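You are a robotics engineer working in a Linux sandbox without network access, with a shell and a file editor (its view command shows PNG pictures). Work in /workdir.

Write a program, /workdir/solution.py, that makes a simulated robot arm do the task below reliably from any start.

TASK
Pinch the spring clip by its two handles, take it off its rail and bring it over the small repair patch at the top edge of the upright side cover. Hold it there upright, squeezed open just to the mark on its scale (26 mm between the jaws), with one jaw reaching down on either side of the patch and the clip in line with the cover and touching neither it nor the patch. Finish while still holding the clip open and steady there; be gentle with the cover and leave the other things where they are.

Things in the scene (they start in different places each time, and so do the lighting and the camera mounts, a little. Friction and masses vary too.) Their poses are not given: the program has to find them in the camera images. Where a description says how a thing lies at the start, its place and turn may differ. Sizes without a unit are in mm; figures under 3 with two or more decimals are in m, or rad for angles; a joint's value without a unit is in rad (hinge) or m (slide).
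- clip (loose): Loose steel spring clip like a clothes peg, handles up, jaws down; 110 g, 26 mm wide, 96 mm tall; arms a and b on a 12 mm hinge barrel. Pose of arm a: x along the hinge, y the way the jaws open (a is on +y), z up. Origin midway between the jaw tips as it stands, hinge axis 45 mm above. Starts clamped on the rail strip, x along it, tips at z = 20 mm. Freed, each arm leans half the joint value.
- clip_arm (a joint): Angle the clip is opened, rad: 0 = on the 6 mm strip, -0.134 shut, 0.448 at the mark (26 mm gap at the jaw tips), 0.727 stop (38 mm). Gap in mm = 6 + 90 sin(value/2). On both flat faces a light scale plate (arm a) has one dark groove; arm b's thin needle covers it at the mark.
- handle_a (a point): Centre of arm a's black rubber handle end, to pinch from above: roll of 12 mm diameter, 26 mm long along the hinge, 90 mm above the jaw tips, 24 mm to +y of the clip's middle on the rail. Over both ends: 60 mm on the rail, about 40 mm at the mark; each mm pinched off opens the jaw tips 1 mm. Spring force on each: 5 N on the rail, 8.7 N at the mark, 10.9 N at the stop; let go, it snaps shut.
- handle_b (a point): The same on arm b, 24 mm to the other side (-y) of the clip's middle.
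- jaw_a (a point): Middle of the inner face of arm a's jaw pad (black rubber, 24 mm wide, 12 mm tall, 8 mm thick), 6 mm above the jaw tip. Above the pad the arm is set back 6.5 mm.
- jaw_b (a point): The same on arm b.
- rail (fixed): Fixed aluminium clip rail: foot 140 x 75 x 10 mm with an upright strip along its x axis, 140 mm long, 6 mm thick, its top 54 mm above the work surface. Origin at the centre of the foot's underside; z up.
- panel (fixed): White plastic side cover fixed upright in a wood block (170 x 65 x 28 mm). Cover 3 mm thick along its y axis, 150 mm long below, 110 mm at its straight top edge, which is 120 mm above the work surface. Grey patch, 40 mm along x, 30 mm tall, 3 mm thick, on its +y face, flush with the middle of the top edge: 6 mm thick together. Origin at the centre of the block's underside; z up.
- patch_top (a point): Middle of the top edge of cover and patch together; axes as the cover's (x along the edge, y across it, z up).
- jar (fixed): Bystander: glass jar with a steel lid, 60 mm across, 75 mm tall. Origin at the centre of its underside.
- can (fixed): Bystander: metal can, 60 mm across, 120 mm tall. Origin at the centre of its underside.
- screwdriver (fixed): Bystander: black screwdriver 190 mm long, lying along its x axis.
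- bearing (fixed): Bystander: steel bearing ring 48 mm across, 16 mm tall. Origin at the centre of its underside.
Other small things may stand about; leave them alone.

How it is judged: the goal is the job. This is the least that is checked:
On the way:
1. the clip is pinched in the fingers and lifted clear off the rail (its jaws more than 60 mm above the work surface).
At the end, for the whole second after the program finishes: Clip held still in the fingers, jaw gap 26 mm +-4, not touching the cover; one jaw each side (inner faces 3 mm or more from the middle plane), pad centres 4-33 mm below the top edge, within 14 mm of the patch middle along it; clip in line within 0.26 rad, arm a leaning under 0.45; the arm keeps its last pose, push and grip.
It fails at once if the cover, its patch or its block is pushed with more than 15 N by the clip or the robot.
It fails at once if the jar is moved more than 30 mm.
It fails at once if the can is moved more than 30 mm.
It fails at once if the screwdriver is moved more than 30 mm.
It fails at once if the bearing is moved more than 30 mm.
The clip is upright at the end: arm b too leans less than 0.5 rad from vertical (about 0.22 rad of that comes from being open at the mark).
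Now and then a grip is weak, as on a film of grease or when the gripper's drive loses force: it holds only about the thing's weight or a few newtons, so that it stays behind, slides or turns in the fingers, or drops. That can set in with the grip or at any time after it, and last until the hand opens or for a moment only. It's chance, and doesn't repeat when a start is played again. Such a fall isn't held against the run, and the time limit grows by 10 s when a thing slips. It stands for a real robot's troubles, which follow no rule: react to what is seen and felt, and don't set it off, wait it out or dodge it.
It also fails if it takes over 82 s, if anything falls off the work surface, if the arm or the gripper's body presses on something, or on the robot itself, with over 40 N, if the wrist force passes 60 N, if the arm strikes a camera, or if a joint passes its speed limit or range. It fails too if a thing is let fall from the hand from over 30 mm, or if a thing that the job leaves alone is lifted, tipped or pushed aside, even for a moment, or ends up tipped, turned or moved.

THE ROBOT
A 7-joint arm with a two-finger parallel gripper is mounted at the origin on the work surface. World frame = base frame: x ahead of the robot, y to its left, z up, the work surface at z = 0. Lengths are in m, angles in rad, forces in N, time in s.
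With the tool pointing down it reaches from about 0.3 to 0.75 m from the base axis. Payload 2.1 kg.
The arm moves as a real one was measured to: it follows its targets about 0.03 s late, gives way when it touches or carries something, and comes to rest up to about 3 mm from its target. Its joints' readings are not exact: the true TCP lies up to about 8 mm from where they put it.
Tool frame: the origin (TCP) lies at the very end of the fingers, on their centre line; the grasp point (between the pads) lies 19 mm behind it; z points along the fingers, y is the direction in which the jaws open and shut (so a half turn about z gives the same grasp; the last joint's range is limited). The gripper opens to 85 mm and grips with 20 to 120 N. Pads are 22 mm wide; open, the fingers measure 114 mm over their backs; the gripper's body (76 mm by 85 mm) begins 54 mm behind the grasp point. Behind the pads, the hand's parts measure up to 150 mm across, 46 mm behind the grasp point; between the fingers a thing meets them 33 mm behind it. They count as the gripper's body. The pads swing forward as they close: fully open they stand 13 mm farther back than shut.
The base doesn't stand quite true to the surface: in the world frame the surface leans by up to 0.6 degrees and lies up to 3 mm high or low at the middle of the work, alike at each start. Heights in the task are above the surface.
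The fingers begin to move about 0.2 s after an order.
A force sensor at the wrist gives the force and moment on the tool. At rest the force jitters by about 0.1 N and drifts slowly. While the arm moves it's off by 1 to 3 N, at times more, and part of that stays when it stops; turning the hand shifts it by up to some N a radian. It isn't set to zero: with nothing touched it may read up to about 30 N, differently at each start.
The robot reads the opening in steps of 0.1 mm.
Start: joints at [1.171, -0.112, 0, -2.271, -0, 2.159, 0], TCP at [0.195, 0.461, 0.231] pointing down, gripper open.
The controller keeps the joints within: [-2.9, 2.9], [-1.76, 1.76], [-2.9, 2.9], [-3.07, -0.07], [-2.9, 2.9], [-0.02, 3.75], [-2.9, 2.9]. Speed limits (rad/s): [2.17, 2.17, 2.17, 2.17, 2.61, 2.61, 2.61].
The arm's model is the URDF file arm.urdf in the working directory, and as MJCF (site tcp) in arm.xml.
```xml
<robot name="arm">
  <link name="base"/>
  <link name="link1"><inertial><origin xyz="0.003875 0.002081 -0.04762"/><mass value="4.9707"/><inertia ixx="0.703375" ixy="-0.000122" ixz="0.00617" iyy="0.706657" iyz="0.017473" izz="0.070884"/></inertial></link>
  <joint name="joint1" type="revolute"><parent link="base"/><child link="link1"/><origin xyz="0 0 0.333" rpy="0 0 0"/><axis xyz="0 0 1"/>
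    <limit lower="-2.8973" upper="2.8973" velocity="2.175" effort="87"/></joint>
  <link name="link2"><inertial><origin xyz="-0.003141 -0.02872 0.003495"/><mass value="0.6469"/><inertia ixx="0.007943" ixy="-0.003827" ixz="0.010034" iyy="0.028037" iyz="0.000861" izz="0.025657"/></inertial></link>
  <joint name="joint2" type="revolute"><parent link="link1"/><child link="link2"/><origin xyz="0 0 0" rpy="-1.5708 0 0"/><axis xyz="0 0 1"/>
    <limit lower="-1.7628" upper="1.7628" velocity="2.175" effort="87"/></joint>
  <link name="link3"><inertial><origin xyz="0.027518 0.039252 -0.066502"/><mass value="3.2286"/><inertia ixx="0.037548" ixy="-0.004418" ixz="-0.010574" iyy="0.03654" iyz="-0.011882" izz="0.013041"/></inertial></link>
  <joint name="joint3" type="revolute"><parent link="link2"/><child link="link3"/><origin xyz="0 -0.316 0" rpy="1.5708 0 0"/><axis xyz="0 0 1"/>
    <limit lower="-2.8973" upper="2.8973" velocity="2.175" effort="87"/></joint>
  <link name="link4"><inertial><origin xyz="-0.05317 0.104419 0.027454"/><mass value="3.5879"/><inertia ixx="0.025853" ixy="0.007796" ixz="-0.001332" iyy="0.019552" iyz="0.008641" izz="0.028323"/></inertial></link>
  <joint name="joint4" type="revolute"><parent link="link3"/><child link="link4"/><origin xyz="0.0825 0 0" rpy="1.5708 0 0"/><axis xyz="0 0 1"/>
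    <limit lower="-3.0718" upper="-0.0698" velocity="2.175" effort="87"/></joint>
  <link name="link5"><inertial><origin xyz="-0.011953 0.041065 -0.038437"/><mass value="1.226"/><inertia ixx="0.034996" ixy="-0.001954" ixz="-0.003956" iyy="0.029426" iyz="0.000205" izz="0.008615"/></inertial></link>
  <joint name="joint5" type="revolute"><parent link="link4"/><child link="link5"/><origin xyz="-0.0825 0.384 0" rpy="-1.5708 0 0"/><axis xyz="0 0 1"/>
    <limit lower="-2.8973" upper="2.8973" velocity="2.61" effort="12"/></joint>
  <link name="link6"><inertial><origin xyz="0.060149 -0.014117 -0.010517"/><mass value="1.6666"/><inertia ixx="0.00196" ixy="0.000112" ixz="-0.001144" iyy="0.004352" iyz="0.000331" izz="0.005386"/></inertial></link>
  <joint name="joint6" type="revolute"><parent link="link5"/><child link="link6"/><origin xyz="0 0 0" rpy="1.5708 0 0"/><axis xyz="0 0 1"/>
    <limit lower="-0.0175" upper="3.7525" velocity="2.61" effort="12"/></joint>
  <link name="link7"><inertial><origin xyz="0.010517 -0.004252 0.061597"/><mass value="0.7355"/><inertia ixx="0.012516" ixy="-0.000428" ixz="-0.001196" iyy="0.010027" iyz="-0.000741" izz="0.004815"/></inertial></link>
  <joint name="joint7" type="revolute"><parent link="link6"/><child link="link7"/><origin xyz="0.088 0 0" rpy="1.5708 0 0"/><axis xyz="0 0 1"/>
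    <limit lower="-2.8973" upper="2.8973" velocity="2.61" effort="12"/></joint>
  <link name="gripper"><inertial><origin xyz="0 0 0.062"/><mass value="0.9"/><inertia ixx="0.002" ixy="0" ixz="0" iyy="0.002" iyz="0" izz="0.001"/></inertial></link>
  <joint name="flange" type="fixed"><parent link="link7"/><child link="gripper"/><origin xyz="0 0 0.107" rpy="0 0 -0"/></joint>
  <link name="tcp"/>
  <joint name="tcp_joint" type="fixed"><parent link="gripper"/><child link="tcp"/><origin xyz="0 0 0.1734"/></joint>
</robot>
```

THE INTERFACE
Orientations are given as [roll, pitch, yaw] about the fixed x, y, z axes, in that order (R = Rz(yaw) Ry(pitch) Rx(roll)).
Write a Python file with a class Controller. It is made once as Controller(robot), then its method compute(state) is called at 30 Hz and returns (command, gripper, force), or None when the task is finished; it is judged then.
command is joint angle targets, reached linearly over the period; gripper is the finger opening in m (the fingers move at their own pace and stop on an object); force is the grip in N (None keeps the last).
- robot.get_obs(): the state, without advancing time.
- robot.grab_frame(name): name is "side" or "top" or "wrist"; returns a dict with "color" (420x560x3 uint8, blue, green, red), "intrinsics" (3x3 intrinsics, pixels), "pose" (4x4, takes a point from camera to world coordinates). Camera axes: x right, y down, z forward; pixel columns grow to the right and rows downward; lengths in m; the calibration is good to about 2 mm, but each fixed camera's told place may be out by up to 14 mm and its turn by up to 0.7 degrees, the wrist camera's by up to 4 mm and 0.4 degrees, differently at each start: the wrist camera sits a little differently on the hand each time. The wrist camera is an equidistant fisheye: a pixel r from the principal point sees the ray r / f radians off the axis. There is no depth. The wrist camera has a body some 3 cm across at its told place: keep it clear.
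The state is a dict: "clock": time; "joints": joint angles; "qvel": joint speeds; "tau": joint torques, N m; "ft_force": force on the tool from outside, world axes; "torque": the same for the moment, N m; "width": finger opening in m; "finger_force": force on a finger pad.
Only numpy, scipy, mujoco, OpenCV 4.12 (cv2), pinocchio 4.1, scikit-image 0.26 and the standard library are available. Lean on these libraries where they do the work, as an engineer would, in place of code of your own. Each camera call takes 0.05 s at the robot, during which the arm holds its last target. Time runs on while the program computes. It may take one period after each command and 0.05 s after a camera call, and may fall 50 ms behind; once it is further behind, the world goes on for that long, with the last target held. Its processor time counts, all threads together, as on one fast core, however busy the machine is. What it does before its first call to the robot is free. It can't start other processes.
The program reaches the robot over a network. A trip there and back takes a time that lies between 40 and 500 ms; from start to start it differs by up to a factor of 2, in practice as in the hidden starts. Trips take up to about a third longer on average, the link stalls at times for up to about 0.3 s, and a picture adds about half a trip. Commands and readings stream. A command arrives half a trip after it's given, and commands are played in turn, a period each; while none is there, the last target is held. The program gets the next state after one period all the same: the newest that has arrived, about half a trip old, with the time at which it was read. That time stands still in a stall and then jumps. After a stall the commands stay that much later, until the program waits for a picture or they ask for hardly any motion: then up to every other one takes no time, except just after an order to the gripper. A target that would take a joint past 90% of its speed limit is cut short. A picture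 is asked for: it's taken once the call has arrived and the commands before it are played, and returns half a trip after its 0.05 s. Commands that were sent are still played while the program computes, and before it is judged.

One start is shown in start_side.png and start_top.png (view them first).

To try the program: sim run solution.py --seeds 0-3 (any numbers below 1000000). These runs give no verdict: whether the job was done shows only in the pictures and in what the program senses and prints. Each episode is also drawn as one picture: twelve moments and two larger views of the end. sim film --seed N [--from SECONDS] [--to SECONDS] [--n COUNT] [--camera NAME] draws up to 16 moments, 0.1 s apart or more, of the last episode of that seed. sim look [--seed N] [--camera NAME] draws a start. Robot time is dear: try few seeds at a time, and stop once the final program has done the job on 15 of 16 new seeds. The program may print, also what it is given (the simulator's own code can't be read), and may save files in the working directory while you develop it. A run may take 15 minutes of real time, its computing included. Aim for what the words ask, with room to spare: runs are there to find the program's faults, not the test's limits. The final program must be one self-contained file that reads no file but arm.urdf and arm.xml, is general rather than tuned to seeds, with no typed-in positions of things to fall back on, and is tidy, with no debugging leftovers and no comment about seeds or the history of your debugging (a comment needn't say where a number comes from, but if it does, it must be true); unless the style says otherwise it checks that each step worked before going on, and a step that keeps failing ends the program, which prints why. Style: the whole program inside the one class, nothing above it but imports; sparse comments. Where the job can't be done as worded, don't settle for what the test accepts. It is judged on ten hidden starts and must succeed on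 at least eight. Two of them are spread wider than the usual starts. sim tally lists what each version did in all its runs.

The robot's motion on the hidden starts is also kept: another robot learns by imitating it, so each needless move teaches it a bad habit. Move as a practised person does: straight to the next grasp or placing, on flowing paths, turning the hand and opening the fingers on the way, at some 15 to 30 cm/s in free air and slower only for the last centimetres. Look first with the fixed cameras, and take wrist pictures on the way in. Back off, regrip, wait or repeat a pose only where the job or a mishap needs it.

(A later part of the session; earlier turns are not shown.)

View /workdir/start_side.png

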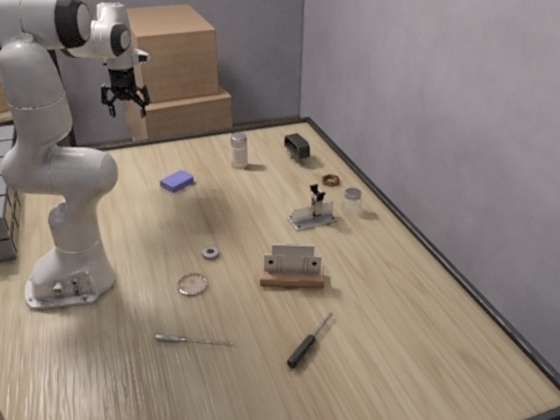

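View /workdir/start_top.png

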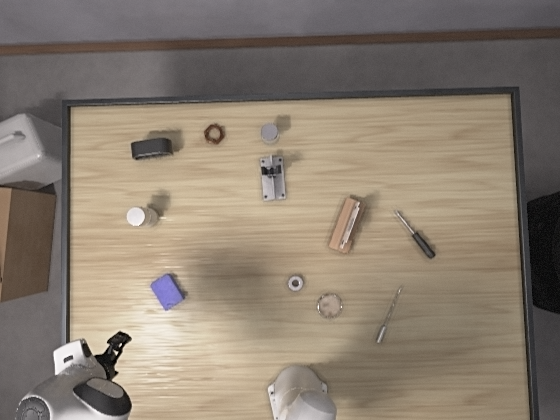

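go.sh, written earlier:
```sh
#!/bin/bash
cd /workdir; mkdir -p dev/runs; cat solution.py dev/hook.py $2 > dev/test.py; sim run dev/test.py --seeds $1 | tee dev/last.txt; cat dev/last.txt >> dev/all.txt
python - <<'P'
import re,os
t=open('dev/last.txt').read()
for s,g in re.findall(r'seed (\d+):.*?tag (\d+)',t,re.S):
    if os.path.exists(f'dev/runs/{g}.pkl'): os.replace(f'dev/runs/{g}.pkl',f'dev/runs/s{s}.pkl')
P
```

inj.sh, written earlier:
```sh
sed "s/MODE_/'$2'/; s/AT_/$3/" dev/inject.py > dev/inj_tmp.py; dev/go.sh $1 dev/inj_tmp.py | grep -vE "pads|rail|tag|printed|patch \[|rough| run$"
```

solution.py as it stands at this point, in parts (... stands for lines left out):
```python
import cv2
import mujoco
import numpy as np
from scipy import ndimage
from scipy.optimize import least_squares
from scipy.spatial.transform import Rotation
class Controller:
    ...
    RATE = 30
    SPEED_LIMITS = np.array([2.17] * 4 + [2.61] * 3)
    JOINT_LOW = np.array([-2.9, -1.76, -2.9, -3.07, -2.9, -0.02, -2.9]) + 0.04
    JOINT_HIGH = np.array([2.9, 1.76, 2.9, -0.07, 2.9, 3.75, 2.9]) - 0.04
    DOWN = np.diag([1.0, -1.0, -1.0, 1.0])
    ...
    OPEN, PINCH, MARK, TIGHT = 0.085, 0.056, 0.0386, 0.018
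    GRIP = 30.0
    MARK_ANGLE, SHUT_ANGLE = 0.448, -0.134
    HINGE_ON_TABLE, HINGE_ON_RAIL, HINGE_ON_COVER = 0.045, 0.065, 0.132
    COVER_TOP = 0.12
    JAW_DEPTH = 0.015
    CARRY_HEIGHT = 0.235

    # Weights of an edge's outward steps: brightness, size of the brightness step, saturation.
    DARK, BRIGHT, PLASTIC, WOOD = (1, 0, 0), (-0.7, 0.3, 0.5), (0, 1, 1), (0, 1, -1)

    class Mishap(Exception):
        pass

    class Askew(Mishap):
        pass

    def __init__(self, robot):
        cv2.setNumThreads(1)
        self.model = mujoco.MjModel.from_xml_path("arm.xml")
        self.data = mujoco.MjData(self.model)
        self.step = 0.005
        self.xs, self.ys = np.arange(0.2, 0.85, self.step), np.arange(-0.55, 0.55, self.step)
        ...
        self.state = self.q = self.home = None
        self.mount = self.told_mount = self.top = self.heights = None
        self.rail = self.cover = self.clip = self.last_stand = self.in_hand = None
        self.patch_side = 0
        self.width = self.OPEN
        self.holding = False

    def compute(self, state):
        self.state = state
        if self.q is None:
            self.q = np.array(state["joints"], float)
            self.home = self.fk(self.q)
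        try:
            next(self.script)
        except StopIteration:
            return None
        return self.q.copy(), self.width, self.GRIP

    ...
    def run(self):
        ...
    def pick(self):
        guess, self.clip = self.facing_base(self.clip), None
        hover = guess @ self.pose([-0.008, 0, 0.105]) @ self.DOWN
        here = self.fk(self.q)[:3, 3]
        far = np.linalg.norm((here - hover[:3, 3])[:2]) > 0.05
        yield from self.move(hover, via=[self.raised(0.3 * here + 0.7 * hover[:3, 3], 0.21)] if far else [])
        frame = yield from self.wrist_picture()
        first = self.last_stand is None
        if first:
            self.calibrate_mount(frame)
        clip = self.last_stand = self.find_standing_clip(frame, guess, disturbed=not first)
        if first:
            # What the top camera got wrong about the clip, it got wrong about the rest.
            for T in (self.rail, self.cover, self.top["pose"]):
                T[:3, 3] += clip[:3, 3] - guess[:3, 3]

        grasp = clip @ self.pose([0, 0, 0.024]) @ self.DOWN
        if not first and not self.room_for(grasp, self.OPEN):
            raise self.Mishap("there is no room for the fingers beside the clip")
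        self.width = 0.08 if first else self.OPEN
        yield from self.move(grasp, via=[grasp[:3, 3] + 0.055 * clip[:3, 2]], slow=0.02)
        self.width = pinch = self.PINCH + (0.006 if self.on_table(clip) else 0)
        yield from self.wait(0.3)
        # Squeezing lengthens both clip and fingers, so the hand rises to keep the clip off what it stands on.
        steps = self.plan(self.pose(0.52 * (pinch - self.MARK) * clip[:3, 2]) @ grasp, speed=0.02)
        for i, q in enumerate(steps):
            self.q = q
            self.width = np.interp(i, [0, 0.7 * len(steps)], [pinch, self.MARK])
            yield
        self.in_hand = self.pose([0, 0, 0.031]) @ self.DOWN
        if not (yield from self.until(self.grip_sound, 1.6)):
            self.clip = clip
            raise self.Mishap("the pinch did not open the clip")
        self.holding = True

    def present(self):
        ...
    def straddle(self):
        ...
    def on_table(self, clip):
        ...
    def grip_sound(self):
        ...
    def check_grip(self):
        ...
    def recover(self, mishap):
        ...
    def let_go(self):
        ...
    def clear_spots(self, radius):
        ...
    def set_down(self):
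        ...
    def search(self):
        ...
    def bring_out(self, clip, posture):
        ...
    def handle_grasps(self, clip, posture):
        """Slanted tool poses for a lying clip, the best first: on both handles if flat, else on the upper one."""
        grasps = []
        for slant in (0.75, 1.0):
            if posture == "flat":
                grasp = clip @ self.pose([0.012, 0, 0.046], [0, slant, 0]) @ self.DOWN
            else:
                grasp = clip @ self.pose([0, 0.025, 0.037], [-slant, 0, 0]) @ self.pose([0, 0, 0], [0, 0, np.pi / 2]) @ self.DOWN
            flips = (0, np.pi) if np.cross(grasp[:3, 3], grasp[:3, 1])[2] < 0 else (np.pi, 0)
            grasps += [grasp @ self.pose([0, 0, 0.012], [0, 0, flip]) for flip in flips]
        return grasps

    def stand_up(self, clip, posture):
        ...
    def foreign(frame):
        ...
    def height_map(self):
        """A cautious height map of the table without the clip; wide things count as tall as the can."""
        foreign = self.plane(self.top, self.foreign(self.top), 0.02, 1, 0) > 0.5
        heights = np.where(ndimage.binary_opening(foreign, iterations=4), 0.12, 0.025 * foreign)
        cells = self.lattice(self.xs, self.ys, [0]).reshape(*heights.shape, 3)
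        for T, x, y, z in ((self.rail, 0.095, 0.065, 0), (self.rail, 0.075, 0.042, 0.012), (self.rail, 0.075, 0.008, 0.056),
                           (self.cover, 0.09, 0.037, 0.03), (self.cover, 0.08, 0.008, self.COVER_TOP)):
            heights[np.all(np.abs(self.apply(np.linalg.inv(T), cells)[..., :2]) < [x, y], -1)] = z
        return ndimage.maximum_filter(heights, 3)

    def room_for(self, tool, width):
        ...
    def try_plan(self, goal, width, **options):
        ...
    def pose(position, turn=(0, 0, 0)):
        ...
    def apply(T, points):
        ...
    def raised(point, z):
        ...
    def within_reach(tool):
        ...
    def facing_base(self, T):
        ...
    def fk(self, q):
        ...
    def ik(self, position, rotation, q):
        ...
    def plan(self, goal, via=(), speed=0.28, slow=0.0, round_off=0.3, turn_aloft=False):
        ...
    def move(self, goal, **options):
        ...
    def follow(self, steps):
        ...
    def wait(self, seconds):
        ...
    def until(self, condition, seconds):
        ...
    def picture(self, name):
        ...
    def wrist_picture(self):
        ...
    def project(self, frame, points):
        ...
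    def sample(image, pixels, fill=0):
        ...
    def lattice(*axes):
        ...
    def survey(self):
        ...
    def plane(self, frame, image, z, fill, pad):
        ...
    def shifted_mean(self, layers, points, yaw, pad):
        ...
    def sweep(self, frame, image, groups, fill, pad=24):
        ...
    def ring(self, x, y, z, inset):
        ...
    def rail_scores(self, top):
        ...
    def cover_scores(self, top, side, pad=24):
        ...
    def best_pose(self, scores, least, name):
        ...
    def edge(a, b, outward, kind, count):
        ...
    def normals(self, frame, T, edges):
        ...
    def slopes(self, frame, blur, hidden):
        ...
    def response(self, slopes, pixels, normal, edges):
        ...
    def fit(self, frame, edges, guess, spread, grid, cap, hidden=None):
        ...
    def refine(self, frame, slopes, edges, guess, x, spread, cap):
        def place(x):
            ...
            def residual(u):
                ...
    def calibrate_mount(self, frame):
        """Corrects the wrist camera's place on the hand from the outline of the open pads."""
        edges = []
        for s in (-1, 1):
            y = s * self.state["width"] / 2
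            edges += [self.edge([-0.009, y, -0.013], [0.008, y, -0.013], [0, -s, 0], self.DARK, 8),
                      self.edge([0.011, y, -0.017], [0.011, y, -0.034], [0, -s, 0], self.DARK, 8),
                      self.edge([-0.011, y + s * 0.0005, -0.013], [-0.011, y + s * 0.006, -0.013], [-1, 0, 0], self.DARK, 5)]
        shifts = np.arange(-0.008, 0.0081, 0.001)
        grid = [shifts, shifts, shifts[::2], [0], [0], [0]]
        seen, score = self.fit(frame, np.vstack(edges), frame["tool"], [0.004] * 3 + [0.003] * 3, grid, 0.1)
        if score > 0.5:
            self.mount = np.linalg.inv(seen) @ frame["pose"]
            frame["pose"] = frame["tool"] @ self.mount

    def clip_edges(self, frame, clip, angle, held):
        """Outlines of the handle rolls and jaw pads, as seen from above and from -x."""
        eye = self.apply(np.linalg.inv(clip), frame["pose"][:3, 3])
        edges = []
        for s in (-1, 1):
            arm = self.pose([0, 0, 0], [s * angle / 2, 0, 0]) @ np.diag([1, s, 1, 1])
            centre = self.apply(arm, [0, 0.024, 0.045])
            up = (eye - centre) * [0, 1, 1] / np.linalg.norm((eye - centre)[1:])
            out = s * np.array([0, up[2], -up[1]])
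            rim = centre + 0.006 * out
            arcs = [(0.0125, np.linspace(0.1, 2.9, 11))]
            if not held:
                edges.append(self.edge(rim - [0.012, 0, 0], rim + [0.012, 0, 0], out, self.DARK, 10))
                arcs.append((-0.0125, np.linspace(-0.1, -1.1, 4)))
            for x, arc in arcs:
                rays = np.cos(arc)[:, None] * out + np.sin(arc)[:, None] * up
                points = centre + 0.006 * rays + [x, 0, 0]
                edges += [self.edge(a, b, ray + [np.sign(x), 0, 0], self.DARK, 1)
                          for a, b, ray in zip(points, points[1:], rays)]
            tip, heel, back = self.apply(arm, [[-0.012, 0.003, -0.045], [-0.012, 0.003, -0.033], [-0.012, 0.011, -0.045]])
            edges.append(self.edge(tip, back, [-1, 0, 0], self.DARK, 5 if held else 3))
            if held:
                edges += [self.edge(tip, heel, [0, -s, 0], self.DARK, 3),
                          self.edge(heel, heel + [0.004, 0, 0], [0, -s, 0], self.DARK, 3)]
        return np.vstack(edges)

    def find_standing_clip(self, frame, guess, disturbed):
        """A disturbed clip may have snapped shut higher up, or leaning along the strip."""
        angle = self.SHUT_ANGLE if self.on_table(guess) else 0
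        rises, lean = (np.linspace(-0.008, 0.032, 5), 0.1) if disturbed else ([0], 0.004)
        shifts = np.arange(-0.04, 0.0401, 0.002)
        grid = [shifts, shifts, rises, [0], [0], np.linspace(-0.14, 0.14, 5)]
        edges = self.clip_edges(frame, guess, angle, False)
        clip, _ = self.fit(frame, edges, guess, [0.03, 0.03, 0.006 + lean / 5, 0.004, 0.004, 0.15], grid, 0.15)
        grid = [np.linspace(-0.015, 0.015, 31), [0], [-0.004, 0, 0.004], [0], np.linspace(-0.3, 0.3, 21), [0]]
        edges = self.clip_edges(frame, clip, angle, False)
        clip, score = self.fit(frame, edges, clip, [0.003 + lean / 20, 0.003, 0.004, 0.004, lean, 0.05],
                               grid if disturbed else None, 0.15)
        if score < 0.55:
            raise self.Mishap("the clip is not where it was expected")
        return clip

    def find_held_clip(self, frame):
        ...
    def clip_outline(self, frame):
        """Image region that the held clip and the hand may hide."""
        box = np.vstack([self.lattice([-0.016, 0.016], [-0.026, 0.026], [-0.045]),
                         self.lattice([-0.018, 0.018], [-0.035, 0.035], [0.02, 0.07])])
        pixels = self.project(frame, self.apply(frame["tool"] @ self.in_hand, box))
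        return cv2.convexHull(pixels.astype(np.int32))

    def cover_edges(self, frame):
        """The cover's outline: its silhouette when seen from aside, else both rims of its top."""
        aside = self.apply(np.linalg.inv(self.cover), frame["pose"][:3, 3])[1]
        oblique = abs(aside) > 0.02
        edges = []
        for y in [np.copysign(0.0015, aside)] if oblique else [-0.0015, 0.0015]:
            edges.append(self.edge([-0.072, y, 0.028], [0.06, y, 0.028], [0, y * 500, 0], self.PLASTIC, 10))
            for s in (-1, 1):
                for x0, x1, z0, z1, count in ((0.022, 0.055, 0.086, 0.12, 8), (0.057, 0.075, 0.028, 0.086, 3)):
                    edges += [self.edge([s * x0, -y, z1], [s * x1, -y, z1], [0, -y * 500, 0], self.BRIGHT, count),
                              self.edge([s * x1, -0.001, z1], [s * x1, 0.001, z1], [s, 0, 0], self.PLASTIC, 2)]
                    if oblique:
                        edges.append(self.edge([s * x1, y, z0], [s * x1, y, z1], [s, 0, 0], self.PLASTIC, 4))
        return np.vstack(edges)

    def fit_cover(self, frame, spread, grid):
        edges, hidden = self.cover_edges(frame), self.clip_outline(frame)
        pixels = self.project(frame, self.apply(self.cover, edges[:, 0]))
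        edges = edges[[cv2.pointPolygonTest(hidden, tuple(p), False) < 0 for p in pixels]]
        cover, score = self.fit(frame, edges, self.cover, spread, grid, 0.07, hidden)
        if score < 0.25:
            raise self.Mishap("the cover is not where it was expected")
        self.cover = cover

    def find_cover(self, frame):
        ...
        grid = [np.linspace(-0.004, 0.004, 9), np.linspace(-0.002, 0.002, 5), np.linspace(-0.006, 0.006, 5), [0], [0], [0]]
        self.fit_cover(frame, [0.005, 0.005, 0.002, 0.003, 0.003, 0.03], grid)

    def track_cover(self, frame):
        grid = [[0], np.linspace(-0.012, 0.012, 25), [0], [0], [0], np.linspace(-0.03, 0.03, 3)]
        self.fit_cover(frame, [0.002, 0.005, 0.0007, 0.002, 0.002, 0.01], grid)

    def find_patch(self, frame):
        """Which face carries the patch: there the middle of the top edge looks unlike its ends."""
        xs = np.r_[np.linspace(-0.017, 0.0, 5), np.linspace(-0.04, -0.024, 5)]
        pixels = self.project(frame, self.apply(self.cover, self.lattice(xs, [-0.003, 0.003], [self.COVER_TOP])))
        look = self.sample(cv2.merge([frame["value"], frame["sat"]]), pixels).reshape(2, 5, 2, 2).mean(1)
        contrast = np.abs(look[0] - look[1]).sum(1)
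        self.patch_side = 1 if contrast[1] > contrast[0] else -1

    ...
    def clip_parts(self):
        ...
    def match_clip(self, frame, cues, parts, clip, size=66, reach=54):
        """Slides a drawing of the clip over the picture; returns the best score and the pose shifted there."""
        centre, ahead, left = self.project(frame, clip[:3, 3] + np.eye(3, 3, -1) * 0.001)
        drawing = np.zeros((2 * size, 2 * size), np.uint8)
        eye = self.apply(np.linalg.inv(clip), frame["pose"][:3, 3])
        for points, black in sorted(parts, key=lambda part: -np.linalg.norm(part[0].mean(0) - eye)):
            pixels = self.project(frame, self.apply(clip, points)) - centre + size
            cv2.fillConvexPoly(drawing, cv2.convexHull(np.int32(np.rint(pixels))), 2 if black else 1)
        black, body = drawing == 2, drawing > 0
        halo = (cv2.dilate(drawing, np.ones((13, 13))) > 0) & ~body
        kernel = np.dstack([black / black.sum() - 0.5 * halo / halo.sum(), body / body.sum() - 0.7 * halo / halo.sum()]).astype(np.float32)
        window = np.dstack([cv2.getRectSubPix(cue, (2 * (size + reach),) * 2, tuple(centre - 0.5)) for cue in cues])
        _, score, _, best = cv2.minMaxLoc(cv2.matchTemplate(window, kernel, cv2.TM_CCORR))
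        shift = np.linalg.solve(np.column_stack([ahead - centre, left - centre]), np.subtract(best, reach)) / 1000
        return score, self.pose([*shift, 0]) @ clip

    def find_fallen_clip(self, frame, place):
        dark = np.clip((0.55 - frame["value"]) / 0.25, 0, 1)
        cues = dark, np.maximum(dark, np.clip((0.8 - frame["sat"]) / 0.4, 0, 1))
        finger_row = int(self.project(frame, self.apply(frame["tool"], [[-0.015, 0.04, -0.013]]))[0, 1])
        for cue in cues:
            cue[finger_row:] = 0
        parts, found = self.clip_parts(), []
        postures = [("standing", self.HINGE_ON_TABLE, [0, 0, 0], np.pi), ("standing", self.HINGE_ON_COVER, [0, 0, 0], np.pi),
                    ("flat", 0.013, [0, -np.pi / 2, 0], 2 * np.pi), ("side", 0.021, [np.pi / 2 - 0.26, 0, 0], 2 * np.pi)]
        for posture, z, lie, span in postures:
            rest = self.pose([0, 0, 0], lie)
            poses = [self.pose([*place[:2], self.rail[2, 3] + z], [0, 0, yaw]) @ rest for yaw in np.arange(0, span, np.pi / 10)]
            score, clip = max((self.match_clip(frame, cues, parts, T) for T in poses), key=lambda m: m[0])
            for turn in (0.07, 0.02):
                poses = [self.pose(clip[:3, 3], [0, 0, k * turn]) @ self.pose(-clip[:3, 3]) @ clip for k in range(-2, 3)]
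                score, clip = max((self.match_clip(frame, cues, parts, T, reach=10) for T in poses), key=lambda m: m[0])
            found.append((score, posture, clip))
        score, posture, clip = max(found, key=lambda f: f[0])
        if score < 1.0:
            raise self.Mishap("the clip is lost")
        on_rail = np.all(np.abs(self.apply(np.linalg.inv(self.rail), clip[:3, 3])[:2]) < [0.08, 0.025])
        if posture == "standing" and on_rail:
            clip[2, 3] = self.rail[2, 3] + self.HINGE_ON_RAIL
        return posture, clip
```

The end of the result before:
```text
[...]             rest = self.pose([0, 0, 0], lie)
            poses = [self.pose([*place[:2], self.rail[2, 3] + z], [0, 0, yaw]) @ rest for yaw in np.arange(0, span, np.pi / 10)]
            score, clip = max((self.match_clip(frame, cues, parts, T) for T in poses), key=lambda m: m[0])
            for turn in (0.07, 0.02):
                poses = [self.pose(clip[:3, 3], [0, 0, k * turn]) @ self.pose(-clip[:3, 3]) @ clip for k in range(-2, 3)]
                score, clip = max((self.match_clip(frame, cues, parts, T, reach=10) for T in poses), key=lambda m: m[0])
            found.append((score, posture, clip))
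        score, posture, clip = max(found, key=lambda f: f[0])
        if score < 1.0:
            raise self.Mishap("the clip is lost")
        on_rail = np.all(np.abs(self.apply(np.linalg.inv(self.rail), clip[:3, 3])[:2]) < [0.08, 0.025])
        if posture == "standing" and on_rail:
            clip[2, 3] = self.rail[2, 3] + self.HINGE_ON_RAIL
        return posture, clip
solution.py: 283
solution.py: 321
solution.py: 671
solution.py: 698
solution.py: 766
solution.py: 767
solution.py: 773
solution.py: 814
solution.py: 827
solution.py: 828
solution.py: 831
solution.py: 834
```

```bash
cd /workdir; python - <<'E'
s=open('solution.py').read()
def R(a,b):
    global s
    assert a in s,a
    s=s.replace(a,b)
R("        self.width = 0.08 if first else self.OPEN\n","")
R('''                grasp = clip @ self.pose([0, 0.025, 0.037], [-slant, 0, 0]) @ self.pose([0, 0, 0], [0, 0, np.pi / 2]) @ self.DOWN
''','''                grasp = clip @ self.pose([0, 0.025, 0.037], [-slant, 0, 0])
                grasp = grasp @ self.pose([0, 0, 0], [0, 0, np.pi / 2]) @ self.DOWN
''')
R('''        for T, x, y, z in ((self.rail, 0.095, 0.065, 0), (self.rail, 0.075, 0.042, 0.012), (self.rail, 0.075, 0.008, 0.056),
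                           (self.cover, 0.09, 0.037, 0.03), (self.cover, 0.08, 0.008, self.COVER_TOP)):
''','''        boxes = [(self.rail, 0.095, 0.065, 0), (self.rail, 0.075, 0.042, 0.012), (self.rail, 0.075, 0.008, 0.056),
                 (self.cover, 0.09, 0.037, 0.03), (self.cover, 0.08, 0.008, self.COVER_TOP)]
        for T, x, y, z in boxes:
''')
R("self.edge([-0.011, y + s * 0.0005, -0.013], [-0.011, y + s * 0.006, -0.013], [-1, 0, 0], self.DARK, 5)]","self.edge([-0.011, y + s * 0.0005, -0.013], [-0.011, y + s * 0.006, -0.013],\n                                [-1, 0, 0], self.DARK, 5)]")
R("self.apply(arm, [[-0.012, 0.003, -0.045], [-0.012, 0.003, -0.033], [-0.012, 0.011, -0.045]])","self.apply(arm, [[-12, 3, -45], [-12, 3, -33], [-12, 11, -45]]) / 1000")
a=s.index("    def fit_cover("); b=s.index("    def find_patch")
s=s[:a]+'''    def fit_cover(self, frame, guess, spread, grid):
        edges, hidden = self.cover_edges(frame, guess), self.clip_outline(frame)
        pixels = self.project(frame, self.apply(guess, edges[:, 0]))
        edges = edges[[cv2.pointPolygonTest(hidden, tuple(p), False) < 0 for p in pixels]]
        cover, score = self.fit(frame, edges, guess, spread, grid, 0.07, hidden)
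        if score < 0.35:
            raise self.Mishap("the cover is not where it was expected")
        self.cover = cover

    def find_cover(self, frame):
        """The block's outline helps to find the cover, but its grain makes it too vague for the fine fit."""
        edges = [self.cover_edges(frame, self.cover)]
        for s in (-1, 1):
            edges += [self.edge([-0.08, s * 0.032, 0.028], [0.08, s * 0.032, 0.028], [0, s, 0], self.WOOD, 6),
                      self.edge([s * 0.0845, -0.03, 0.028], [s * 0.0845, 0.03, 0.028], [s, 0, 0], self.WOOD, 6)]
        shifts = np.arange(-0.034, 0.0341, 0.002)
        grid = [shifts[1::2], shifts, [0], [0], [0], np.linspace(-0.28, 0.28, 15)]
        spread = [0.03, 0.03, 0.001, 0.002, 0.002, 0.15]
        rough, _ = self.fit(frame, np.vstack(edges), self.cover, spread, grid, 0.07, self.clip_outline(frame))
        shifts = np.linspace(-0.004, 0.004, 9)
        grid = [shifts, shifts[2:-2], 1.5 * shifts[::2], [0], [0], [0]]
        self.fit_cover(frame, rough, [0.005, 0.005, 0.002, 0.003, 0.003, 0.03], grid)

    def track_cover(self, frame):
        grid = [[0], np.linspace(-0.012, 0.012, 25), [0], [0], [0], np.linspace(-0.03, 0.03, 3)]
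        self.fit_cover(frame, self.cover, [0.002, 0.005, 0.0007, 0.002, 0.002, 0.01], grid)

'''+s[b:]
R("def cover_edges(self, frame):","def cover_edges(self, frame, cover):")
R('aside = self.apply(np.linalg.inv(self.cover), frame["pose"][:3, 3])[1]','aside = self.apply(np.linalg.inv(cover), frame["pose"][:3, 3])[1]')
R('''        kernel = np.dstack([black / black.sum() - 0.5 * halo / halo.sum(), body / body.sum() - 0.7 * halo / halo.sum()]).astype(np.float32)
''','''        black, body, halo = (np.float32(mask / mask.sum()) for mask in (black, body, halo))
        kernel = np.dstack([black - 0.5 * halo, body - 0.7 * halo])
''')
R('''        postures = [("standing", self.HINGE_ON_TABLE, [0, 0, 0], np.pi), ("standing", self.HINGE_ON_COVER, [0, 0, 0], np.pi),
                    ("flat", 0.013, [0, -np.pi / 2, 0], 2 * np.pi), ("side", 0.021, [np.pi / 2 - 0.26, 0, 0], 2 * np.pi)]
''','''        postures = [("standing", self.HINGE_ON_TABLE, [0, 0, 0], np.pi),
                    ("standing", self.HINGE_ON_COVER, [0, 0, 0], np.pi),
                    ("flat", 0.013, [0, -np.pi / 2, 0], 2 * np.pi),
                    ("side", 0.021, [np.pi / 2 - 0.26, 0, 0], 2 * np.pi)]
''')
R('''            rest = self.pose([0, 0, 0], lie)
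            poses = [self.pose([*place[:2], self.rail[2, 3] + z], [0, 0, yaw]) @ rest for yaw in np.arange(0, span, np.pi / 10)]
''','''            centre, rest = [*place[:2], self.rail[2, 3] + z], self.pose([0, 0, 0], lie)
            poses = [self.pose(centre, [0, 0, yaw]) @ rest for yaw in np.arange(0, span, np.pi / 10)]
''')
R('''                poses = [self.pose(clip[:3, 3], [0, 0, k * turn]) @ self.pose(-clip[:3, 3]) @ clip for k in range(-2, 3)]
''','''                rest = self.pose(-clip[:3, 3]) @ clip
                poses = [self.pose(clip[:3, 3], [0, 0, k * turn]) @ rest for k in range(-2, 3)]
''')
R('''    class Mishap(Exception):
        pass

    class Askew(Mishap):
        pass
''','''    class Mishap(Exception):
        """A step did not work."""

    class Askew(Mishap):
        """The clip sits so badly in the fingers that it must be gripped anew."""
''')
R("np.linspace(-0.14, 0.14, 5)]","np.linspace(-0.18, 0.18, 7)]")
open('solution.py','w').write(s)
h=open('dev/hook.py').read()
a=h.index("    def note("); b=h.index("    def compute")
h=h[:a]+'''    def fit(s,f,e,G,*a,**k):
        import sys
        T,sc=super().fit(f,e,G,*a,**k); D=np.linalg.inv(G)@T; name=sys._getframe(1).f_code.co_name
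        print('%.1f'%s.state['clock'],name,'%.2f'%sc,(D[:3,3]*1e3).round(1),Rotation.from_matrix(D[:3,:3]).as_rotvec())
        if name!='find_cover': s.N.append(('cover' if 'cover' in name else name,len(s.F)-1,s.project(f,s.apply(T,e[:,0]))))
        return T,sc
'''+h[b:]
open('dev/hook.py','w').write(h)
E
awk 'length>120{print FNR}' solution.py; sed -n 305,470p solution.py; dev/go.sh 40-42 dev/touch.py | grep -E "seed|touch|Done|Mis|Giv|held"; bash dev/inj.sh 43-44 blip 25
```

```text
        if (yield from self.until(lambda: self.state["width"] < 0.035 and self.state["finger_force"] > 12, 1.6)):
            self.in_hand = np.linalg.inv(self.fk(self.q)) @ clip @ self.pose([0, 0, -growth])
            yield from self.set_down()
        yield from self.let_go()
        return True

    @staticmethod
    def foreign(frame):
        """1 where the picture shows something other than wood."""
        return np.float32((np.abs(frame["sat"] - 1.15) > 0.5) | (frame["value"] < 0.35))

    def height_map(self):
        """A cautious height map of the table without the clip; wide things count as tall as the can."""
        foreign = self.plane(self.top, self.foreign(self.top), 0.02, 1, 0) > 0.5
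        heights = np.where(ndimage.binary_opening(foreign, iterations=4), 0.12, 0.025 * foreign)
        cells = self.lattice(self.xs, self.ys, [0]).reshape(*heights.shape, 3)
        boxes = [(self.rail, 0.095, 0.065, 0), (self.rail, 0.075, 0.042, 0.012), (self.rail, 0.075, 0.008, 0.056),
                 (self.cover, 0.09, 0.037, 0.03), (self.cover, 0.08, 0.008, self.COVER_TOP)]
        for T, x, y, z in boxes:
            heights[np.all(np.abs(self.apply(np.linalg.inv(T), cells)[..., :2]) < [x, y], -1)] = z
        return ndimage.maximum_filter(heights, 3)

    def room_for(self, tool, width):
        pads, links, body = width / 2 + 0.015, width / 2 + 0.033, np.linspace(-0.045, 0.045, 7)
        hand = np.vstack([self.lattice([-0.011, 0.011], [-pads, -width / 2, width / 2, pads], [-0.013, -0.035]),
                          self.lattice([-0.02, 0.02], np.linspace(-links, links, 11), [-0.065]),
                          self.lattice(body, body, np.linspace(-0.075, -0.17, 7)),
                          self.lattice(1.6 * body, 1.6 * body, np.linspace(-0.19, -0.31, 7)),
                          self.lattice([-0.09, -0.06], [-0.02, 0, 0.02], [-0.125, -0.16])])
        points = self.apply(tool, hand)
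        cells = (points[:, :2] - [self.xs[0], self.ys[0]]) / self.step
        floor = ndimage.map_coordinates(self.heights, cells.T, order=0) + self.rail[2, 3]
        return np.all(points[:, 2] > floor + 0.002)

    def try_plan(self, goal, width, **options):
        """Joint targets to the goal, if the hand has room there and elbow and wrist end well within their range."""
        try:
            steps = self.room_for(goal, width) and self.plan(goal, turn_aloft=True, **options)
        except self.Mishap:
            return None
        return steps if steps and steps[-1][3] < -1.1 and np.all(np.abs(steps[-1][[4, 6]]) < [2.0, 2.7]) else None

    # Motion

    @staticmethod
    def pose(position, turn=(0, 0, 0)):
        T = np.eye(4)
        T[:3, :3] = Rotation.from_rotvec(turn).as_matrix()
        T[:3, 3] = position
        return T

    @staticmethod
    def apply(T, points):
        points = np.asarray(points)
        return cv2.transform(points.reshape(-1, 1, 3) * 1.0, T[:3]).reshape(points.shape)

    @staticmethod
    def raised(point, z):
        return np.array([point[0], point[1], max(z, point[2])])

    @staticmethod
    def within_reach(tool):
        tool[:2, 3] *= min(1, 0.755 / np.hypot(*tool[:2, 3]))
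        return tool

    def facing_base(self, T):
        """The pose set level and, of its two like turns, in the one that keeps the wrist camera towards the base."""
        bearing, yaw = np.arctan2(T[1, 3], T[0, 3]), np.arctan2(T[1, 0], T[0, 0])
        return self.pose(T[:3, 3], [0, 0, bearing + (yaw - bearing + np.pi / 2) % np.pi - np.pi / 2])

    def fk(self, q):
        self.data.qpos[:] = q
        mujoco.mj_kinematics(self.model, self.data)
        T = np.eye(4)
        T[:3, :3] = self.data.site_xmat[0].reshape(3, 3)
        T[:3, 3] = self.data.site_xpos[0]
        return T

    def ik(self, position, rotation, q):
        """Joints near q for a tool pose; the spare freedom keeps joints 3 and 5 near zero."""
        J, twist = np.zeros((6, 7)), [2, 4]
        for i in range(12):
            T = self.fk(q)
            error = np.r_[position - T[:3, 3], cv2.Rodrigues(rotation @ T[:3, :3].T)[0].ravel()]
            if np.abs(error).max() < 3e-5:
                break
            mujoco.mj_comPos(self.model, self.data)
            mujoco.mj_jacSite(self.model, self.data, J[:3], J[3:], 0)
            U, S, V = np.linalg.svd(J)
            q = q + (error @ U * S / (S * S + 2e-4)) @ V[:6]
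            if i < 3:
                spare = V[6, twist]
                q -= V[6] * np.clip(q[twist] @ spare / (spare @ spare + 0.01), -0.02, 0.02)
            q = np.clip(q, self.JOINT_LOW, self.JOINT_HIGH)
        if np.abs(error).max() > 0.005:
            raise self.Mishap("a pose is out of reach")
        return q

    def plan(self, goal, via=(), speed=0.28, slow=0.0, round_off=0.3, turn_aloft=False):
        """Joint targets, one per period, along a path with rounded corners; its last `slow` metres are crept."""
        start = self.fk(self.q)
        corners = np.array([start[:3, 3], *via, goal[:3, 3]])
        path, t = [corners[:1]], np.linspace(0, 1, 15)[:, None]
        for a, b, c in zip(corners, corners[1:], corners[2:]):
            share = 0.95 if len(via) == 1 else 0.5
            a, c = (b + (p - b) * min(share, round_off / (np.linalg.norm(p - b) + 1e-9)) for p in (a, c))
            path.append((1 - t) ** 2 * a + 2 * t * (1 - t) * b + t ** 2 * c)
        path = np.vstack(path + [corners[-1:]])
        along = np.r_[0, np.cumsum(np.linalg.norm(np.diff(path, axis=0), axis=1) + 1e-7)]
        turn = cv2.Rodrigues(goal[:3, :3] @ start[:3, :3].T)[0].ravel()
        if abs(self.q[6] - turn[2]) > self.JOINT_HIGH[6] and abs(turn[2]) > 2:
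            # The last joint would run out of range: go the other way round.
            turn *= 1 - 2 * np.pi / np.linalg.norm(turn)

        length, angle = along[-1], np.linalg.norm(turn)
        s = length * (1 - np.cos(np.linspace(0, np.pi, int(25 + 120 * length + 20 * angle)))) / 2
        turning = [0, max(length - slow, 0.6 * length)]
        if turn_aloft:
            legs = np.linalg.norm(np.diff(corners, axis=0), axis=1)
            turning = [0.5 * legs[0], max(length - 0.7 * legs[-1] * bool(slow), 0.5 * legs[0] + 0.01)]
        share = np.interp(s, turning, [0, 1])
        share = share * share * (3 - 2 * share)
        joints = [self.q]
        for d, u in zip(s[1:], share[1:]):
            position = [np.interp(d, along, axis) for axis in path.T]
            joints.append(self.ik(position, cv2.Rodrigues(u * turn)[0] @ start[:3, :3], joints[-1]))
        swings = np.abs(np.diff(joints, axis=0))
        if swings.max() > 0.35:
            raise self.Mishap("there is no smooth path")

        middle = (s[1:] + s[:-1]) / 2
        v = np.minimum(speed, np.sqrt(1.6 * np.minimum(middle, length - middle)) + 0.01)
        if slow:
            v = np.minimum(v, np.sqrt(0.06 ** 2 + 1.2 * np.maximum(length - middle - slow, 0)))
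        times = np.max([np.diff(s) / v, np.diff(share) * angle / 1.2, (swings / (0.55 * self.SPEED_LIMITS)).max(1)], 0)
        clock = np.r_[0, np.cumsum(times)]
        ticks = np.arange(-3, clock[-1] * self.RATE + 4) / self.RATE
        steps = np.column_stack([np.interp(ticks, clock, joint) for joint in np.transpose(joints)])
        return list(ndimage.uniform_filter1d(steps, 7, axis=0, mode="nearest")[1:])

    def move(self, goal, **options):
        yield from self.follow(self.plan(goal, **options))

    def follow(self, steps):
        """Plays the joint targets, braking along them if the grip gives way."""
        for i, q in enumerate(steps):
            if self.holding and not self.grip_sound():
                for k in i - 1 + np.cumsum(np.linspace(0.9, 0.1, 7)):
                    self.q = np.array([np.interp(k, np.arange(len(steps)), joint) for joint in np.transpose(steps)])
                    yield
                raise self.Mishap("the grip gave way")
            self.q = q
            yield

    def wait(self, seconds):
        for _ in range(round(seconds * self.RATE)):
            yield

    def until(self, condition, seconds):
        for _ in range(round(seconds * self.RATE)):
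            if condition():
                return True
            yield
        return False

    # Pictures
seed 40: ran (28.4 s, 0.58 s of it while the program computed)
    10.0 find_held_clip 0.96 [-2.  -0.1  0.5] [-0.011 -0.029  0.007]
    12.1 find_held_clip 0.94 [-0.  -0.   0.1] [0.001 0.    0.004]
    Done: the clip is held open at the mark astride the patch.
    touch [0 1 0] 7.8 [0.267 0.973 0.015]
    touch [ 0 -1  0] 7.3 [-0.41  -1.278 -0.223]
    touch [0 0 1] 11.9 [-0.411 -0.221  1.052]
seed 41: ran (28.91 s, 0.6 s of it while the program computed)
    10.9 find_held_clip 0.90 [-3.8 -0.   0.4] [-0.002 -0.029 -0.   ]
    13.1 find_held_clip 0.90 [-0.6 -0.1  1. ] [ 0.    -0.004  0.   ]
    Done: the clip is held open at the mark astride the patch.
    touch [0 1 0] 7.8 [-0.084  1.048  0.361]
    touch [ 0 -1  0] 6.7 [ 0.083 -1.342 -0.08 ]
    touch [0 0 1] 10.9 [-0.61   0.137  1.234]
seed 42: ran (32.04 s, 0.62 s of it while the program computed)
    11.7 find_held_clip 0.95 [-2.5 -0.1  0.6] [-0.004 -0.028 -0.001]
    14.2 find_held_clip 0.92 [-0.2  0.   0.2] [-0.001 -0.001 -0.001]
    Done: the clip is held open at the mark astride the patch.
    touch [0 1 0] 6.5 [-0.279  0.998 -0.168]
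    touch [ 0 -1  0] 7.8 [ 0.056 -1.332 -0.019]
    touch [0 0 1] 15.2 [-0.482  0.109  1.186]
seed 40 drawn, picture: /workdir/pics/film_64_40.png
seed 41 drawn, picture: /workdir/pics/film_64_41.png
seed 42 drawn, picture: /workdir/pics/film_64_42.png
seed 43: ran (24.68 s, 0.72 s of it while the program computed)
  peaks (forces smoothed over 0.04 s; joint_speed as a share of its limit): {'wrist_N': 10.25, 'joint_speed': 0.35}
    5.6 calibrate_mount 0.91 [-1.1 -0.5 -2.5] [0.    0.001 0.001]
    5.6 find_standing_clip 0.87 [ 6.2 -8.1  0.7] [-0.    -0.007  0.004]
    5.6 find_standing_clip 0.88 [ 0.2 -0.   0. ] [-0.    -0.006 -0.001]
    INJECT 9.0667
    Mishap: the grip gave way
    15.0 find_standing_clip 0.96 [-0.9  0.2 -3.8] [-0.    -0.009 -0.001]
    15.0 find_standing_clip 0.98 [0.2 0.  0.4] [-0.    -0.012 -0.001]
    20.2 find_held_clip 0.95 [-1.7 -0.2 -3.5] [-0.01  -0.014  0.   ]
    20.2 find_cover 0.66 [-14.4   3.4   0.3] [ 0.004 -0.001  0.025]
    20.2 fit_cover 0.82 [ 0.3 -0.   0.7] [ 0.003 -0.001 -0.001]
    22.7 find_held_clip 0.95 [ 0.1 -0.  -0.2] [0.    0.001 0.   ]
    22.7 fit_cover 0.84 [-1.2 -1.3 -0.1] [-0.002 -0.001 -0.011]
    Done: the clip is held open at the mark astride the patch.
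    end 22.85 0.038755 8.524242639541626 cpu [0.72, 0.64, 0.1, 0.09, 0.93, 0.06, 0.87, 0.61]
seed 44: ran (24.1 s, 0.76 s of it while the program computed)
  peaks (forces smoothed over 0.04 s; joint_speed as a share of its limit): {'wrist_N': 9.19, 'joint_speed': 0.49}
    5.5 calibrate_mount 0.91 [ 1.9  2.5 -4.8] [-0.     0.001  0.   ]
    5.5 find_standing_clip 0.95 [-8.7 -3.9  0.4] [-0.001 -0.006  0.016]
    5.5 find_standing_clip 0.95 [ 0.1 -0.  -0.2] [-0.    -0.006  0.006]
    INJECT 8.8833
    Mishap: the grip gave way
    14.3 find_standing_clip 0.94 [-1.   1.1 -3.8] [-0.    -0.009 -0.027]
    14.3 find_standing_clip 0.98 [ 0.6 -0.   0.3] [-0.   -0.02  0.  ]
    19.8 find_held_clip 0.94 [-3.7 -0.2 -2.3] [-0.002 -0.016  0.   ]
    19.8 find_cover 0.69 [-11.3  26.4   1.3] [ 0.002 -0.001  0.118]
    19.8 fit_cover 0.89 [0.4 0.3 0.2] [ 0.004 -0.002  0.001]
    22.0 find_held_clip 0.95 [ 0.1 -0.1 -0.1] [0.002 0.001 0.   ]
    22.0 fit_cover 0.79 [-1.3 -0.3 -0.1] [ 0.    -0.001 -0.005]
    Done: the clip is held open at the mark astride the patch.
    end 22.2417 0.038755 8.513714075088501 cpu [0.69, 0.67, 0.15, 0.08, 0.91, 0.1, 0.88, 0.62]
seed 43 drawn, picture: /workdir/pics/film_66_43.png
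seed 44 drawn, picture: /workdir/pics/film_66_44.png
```

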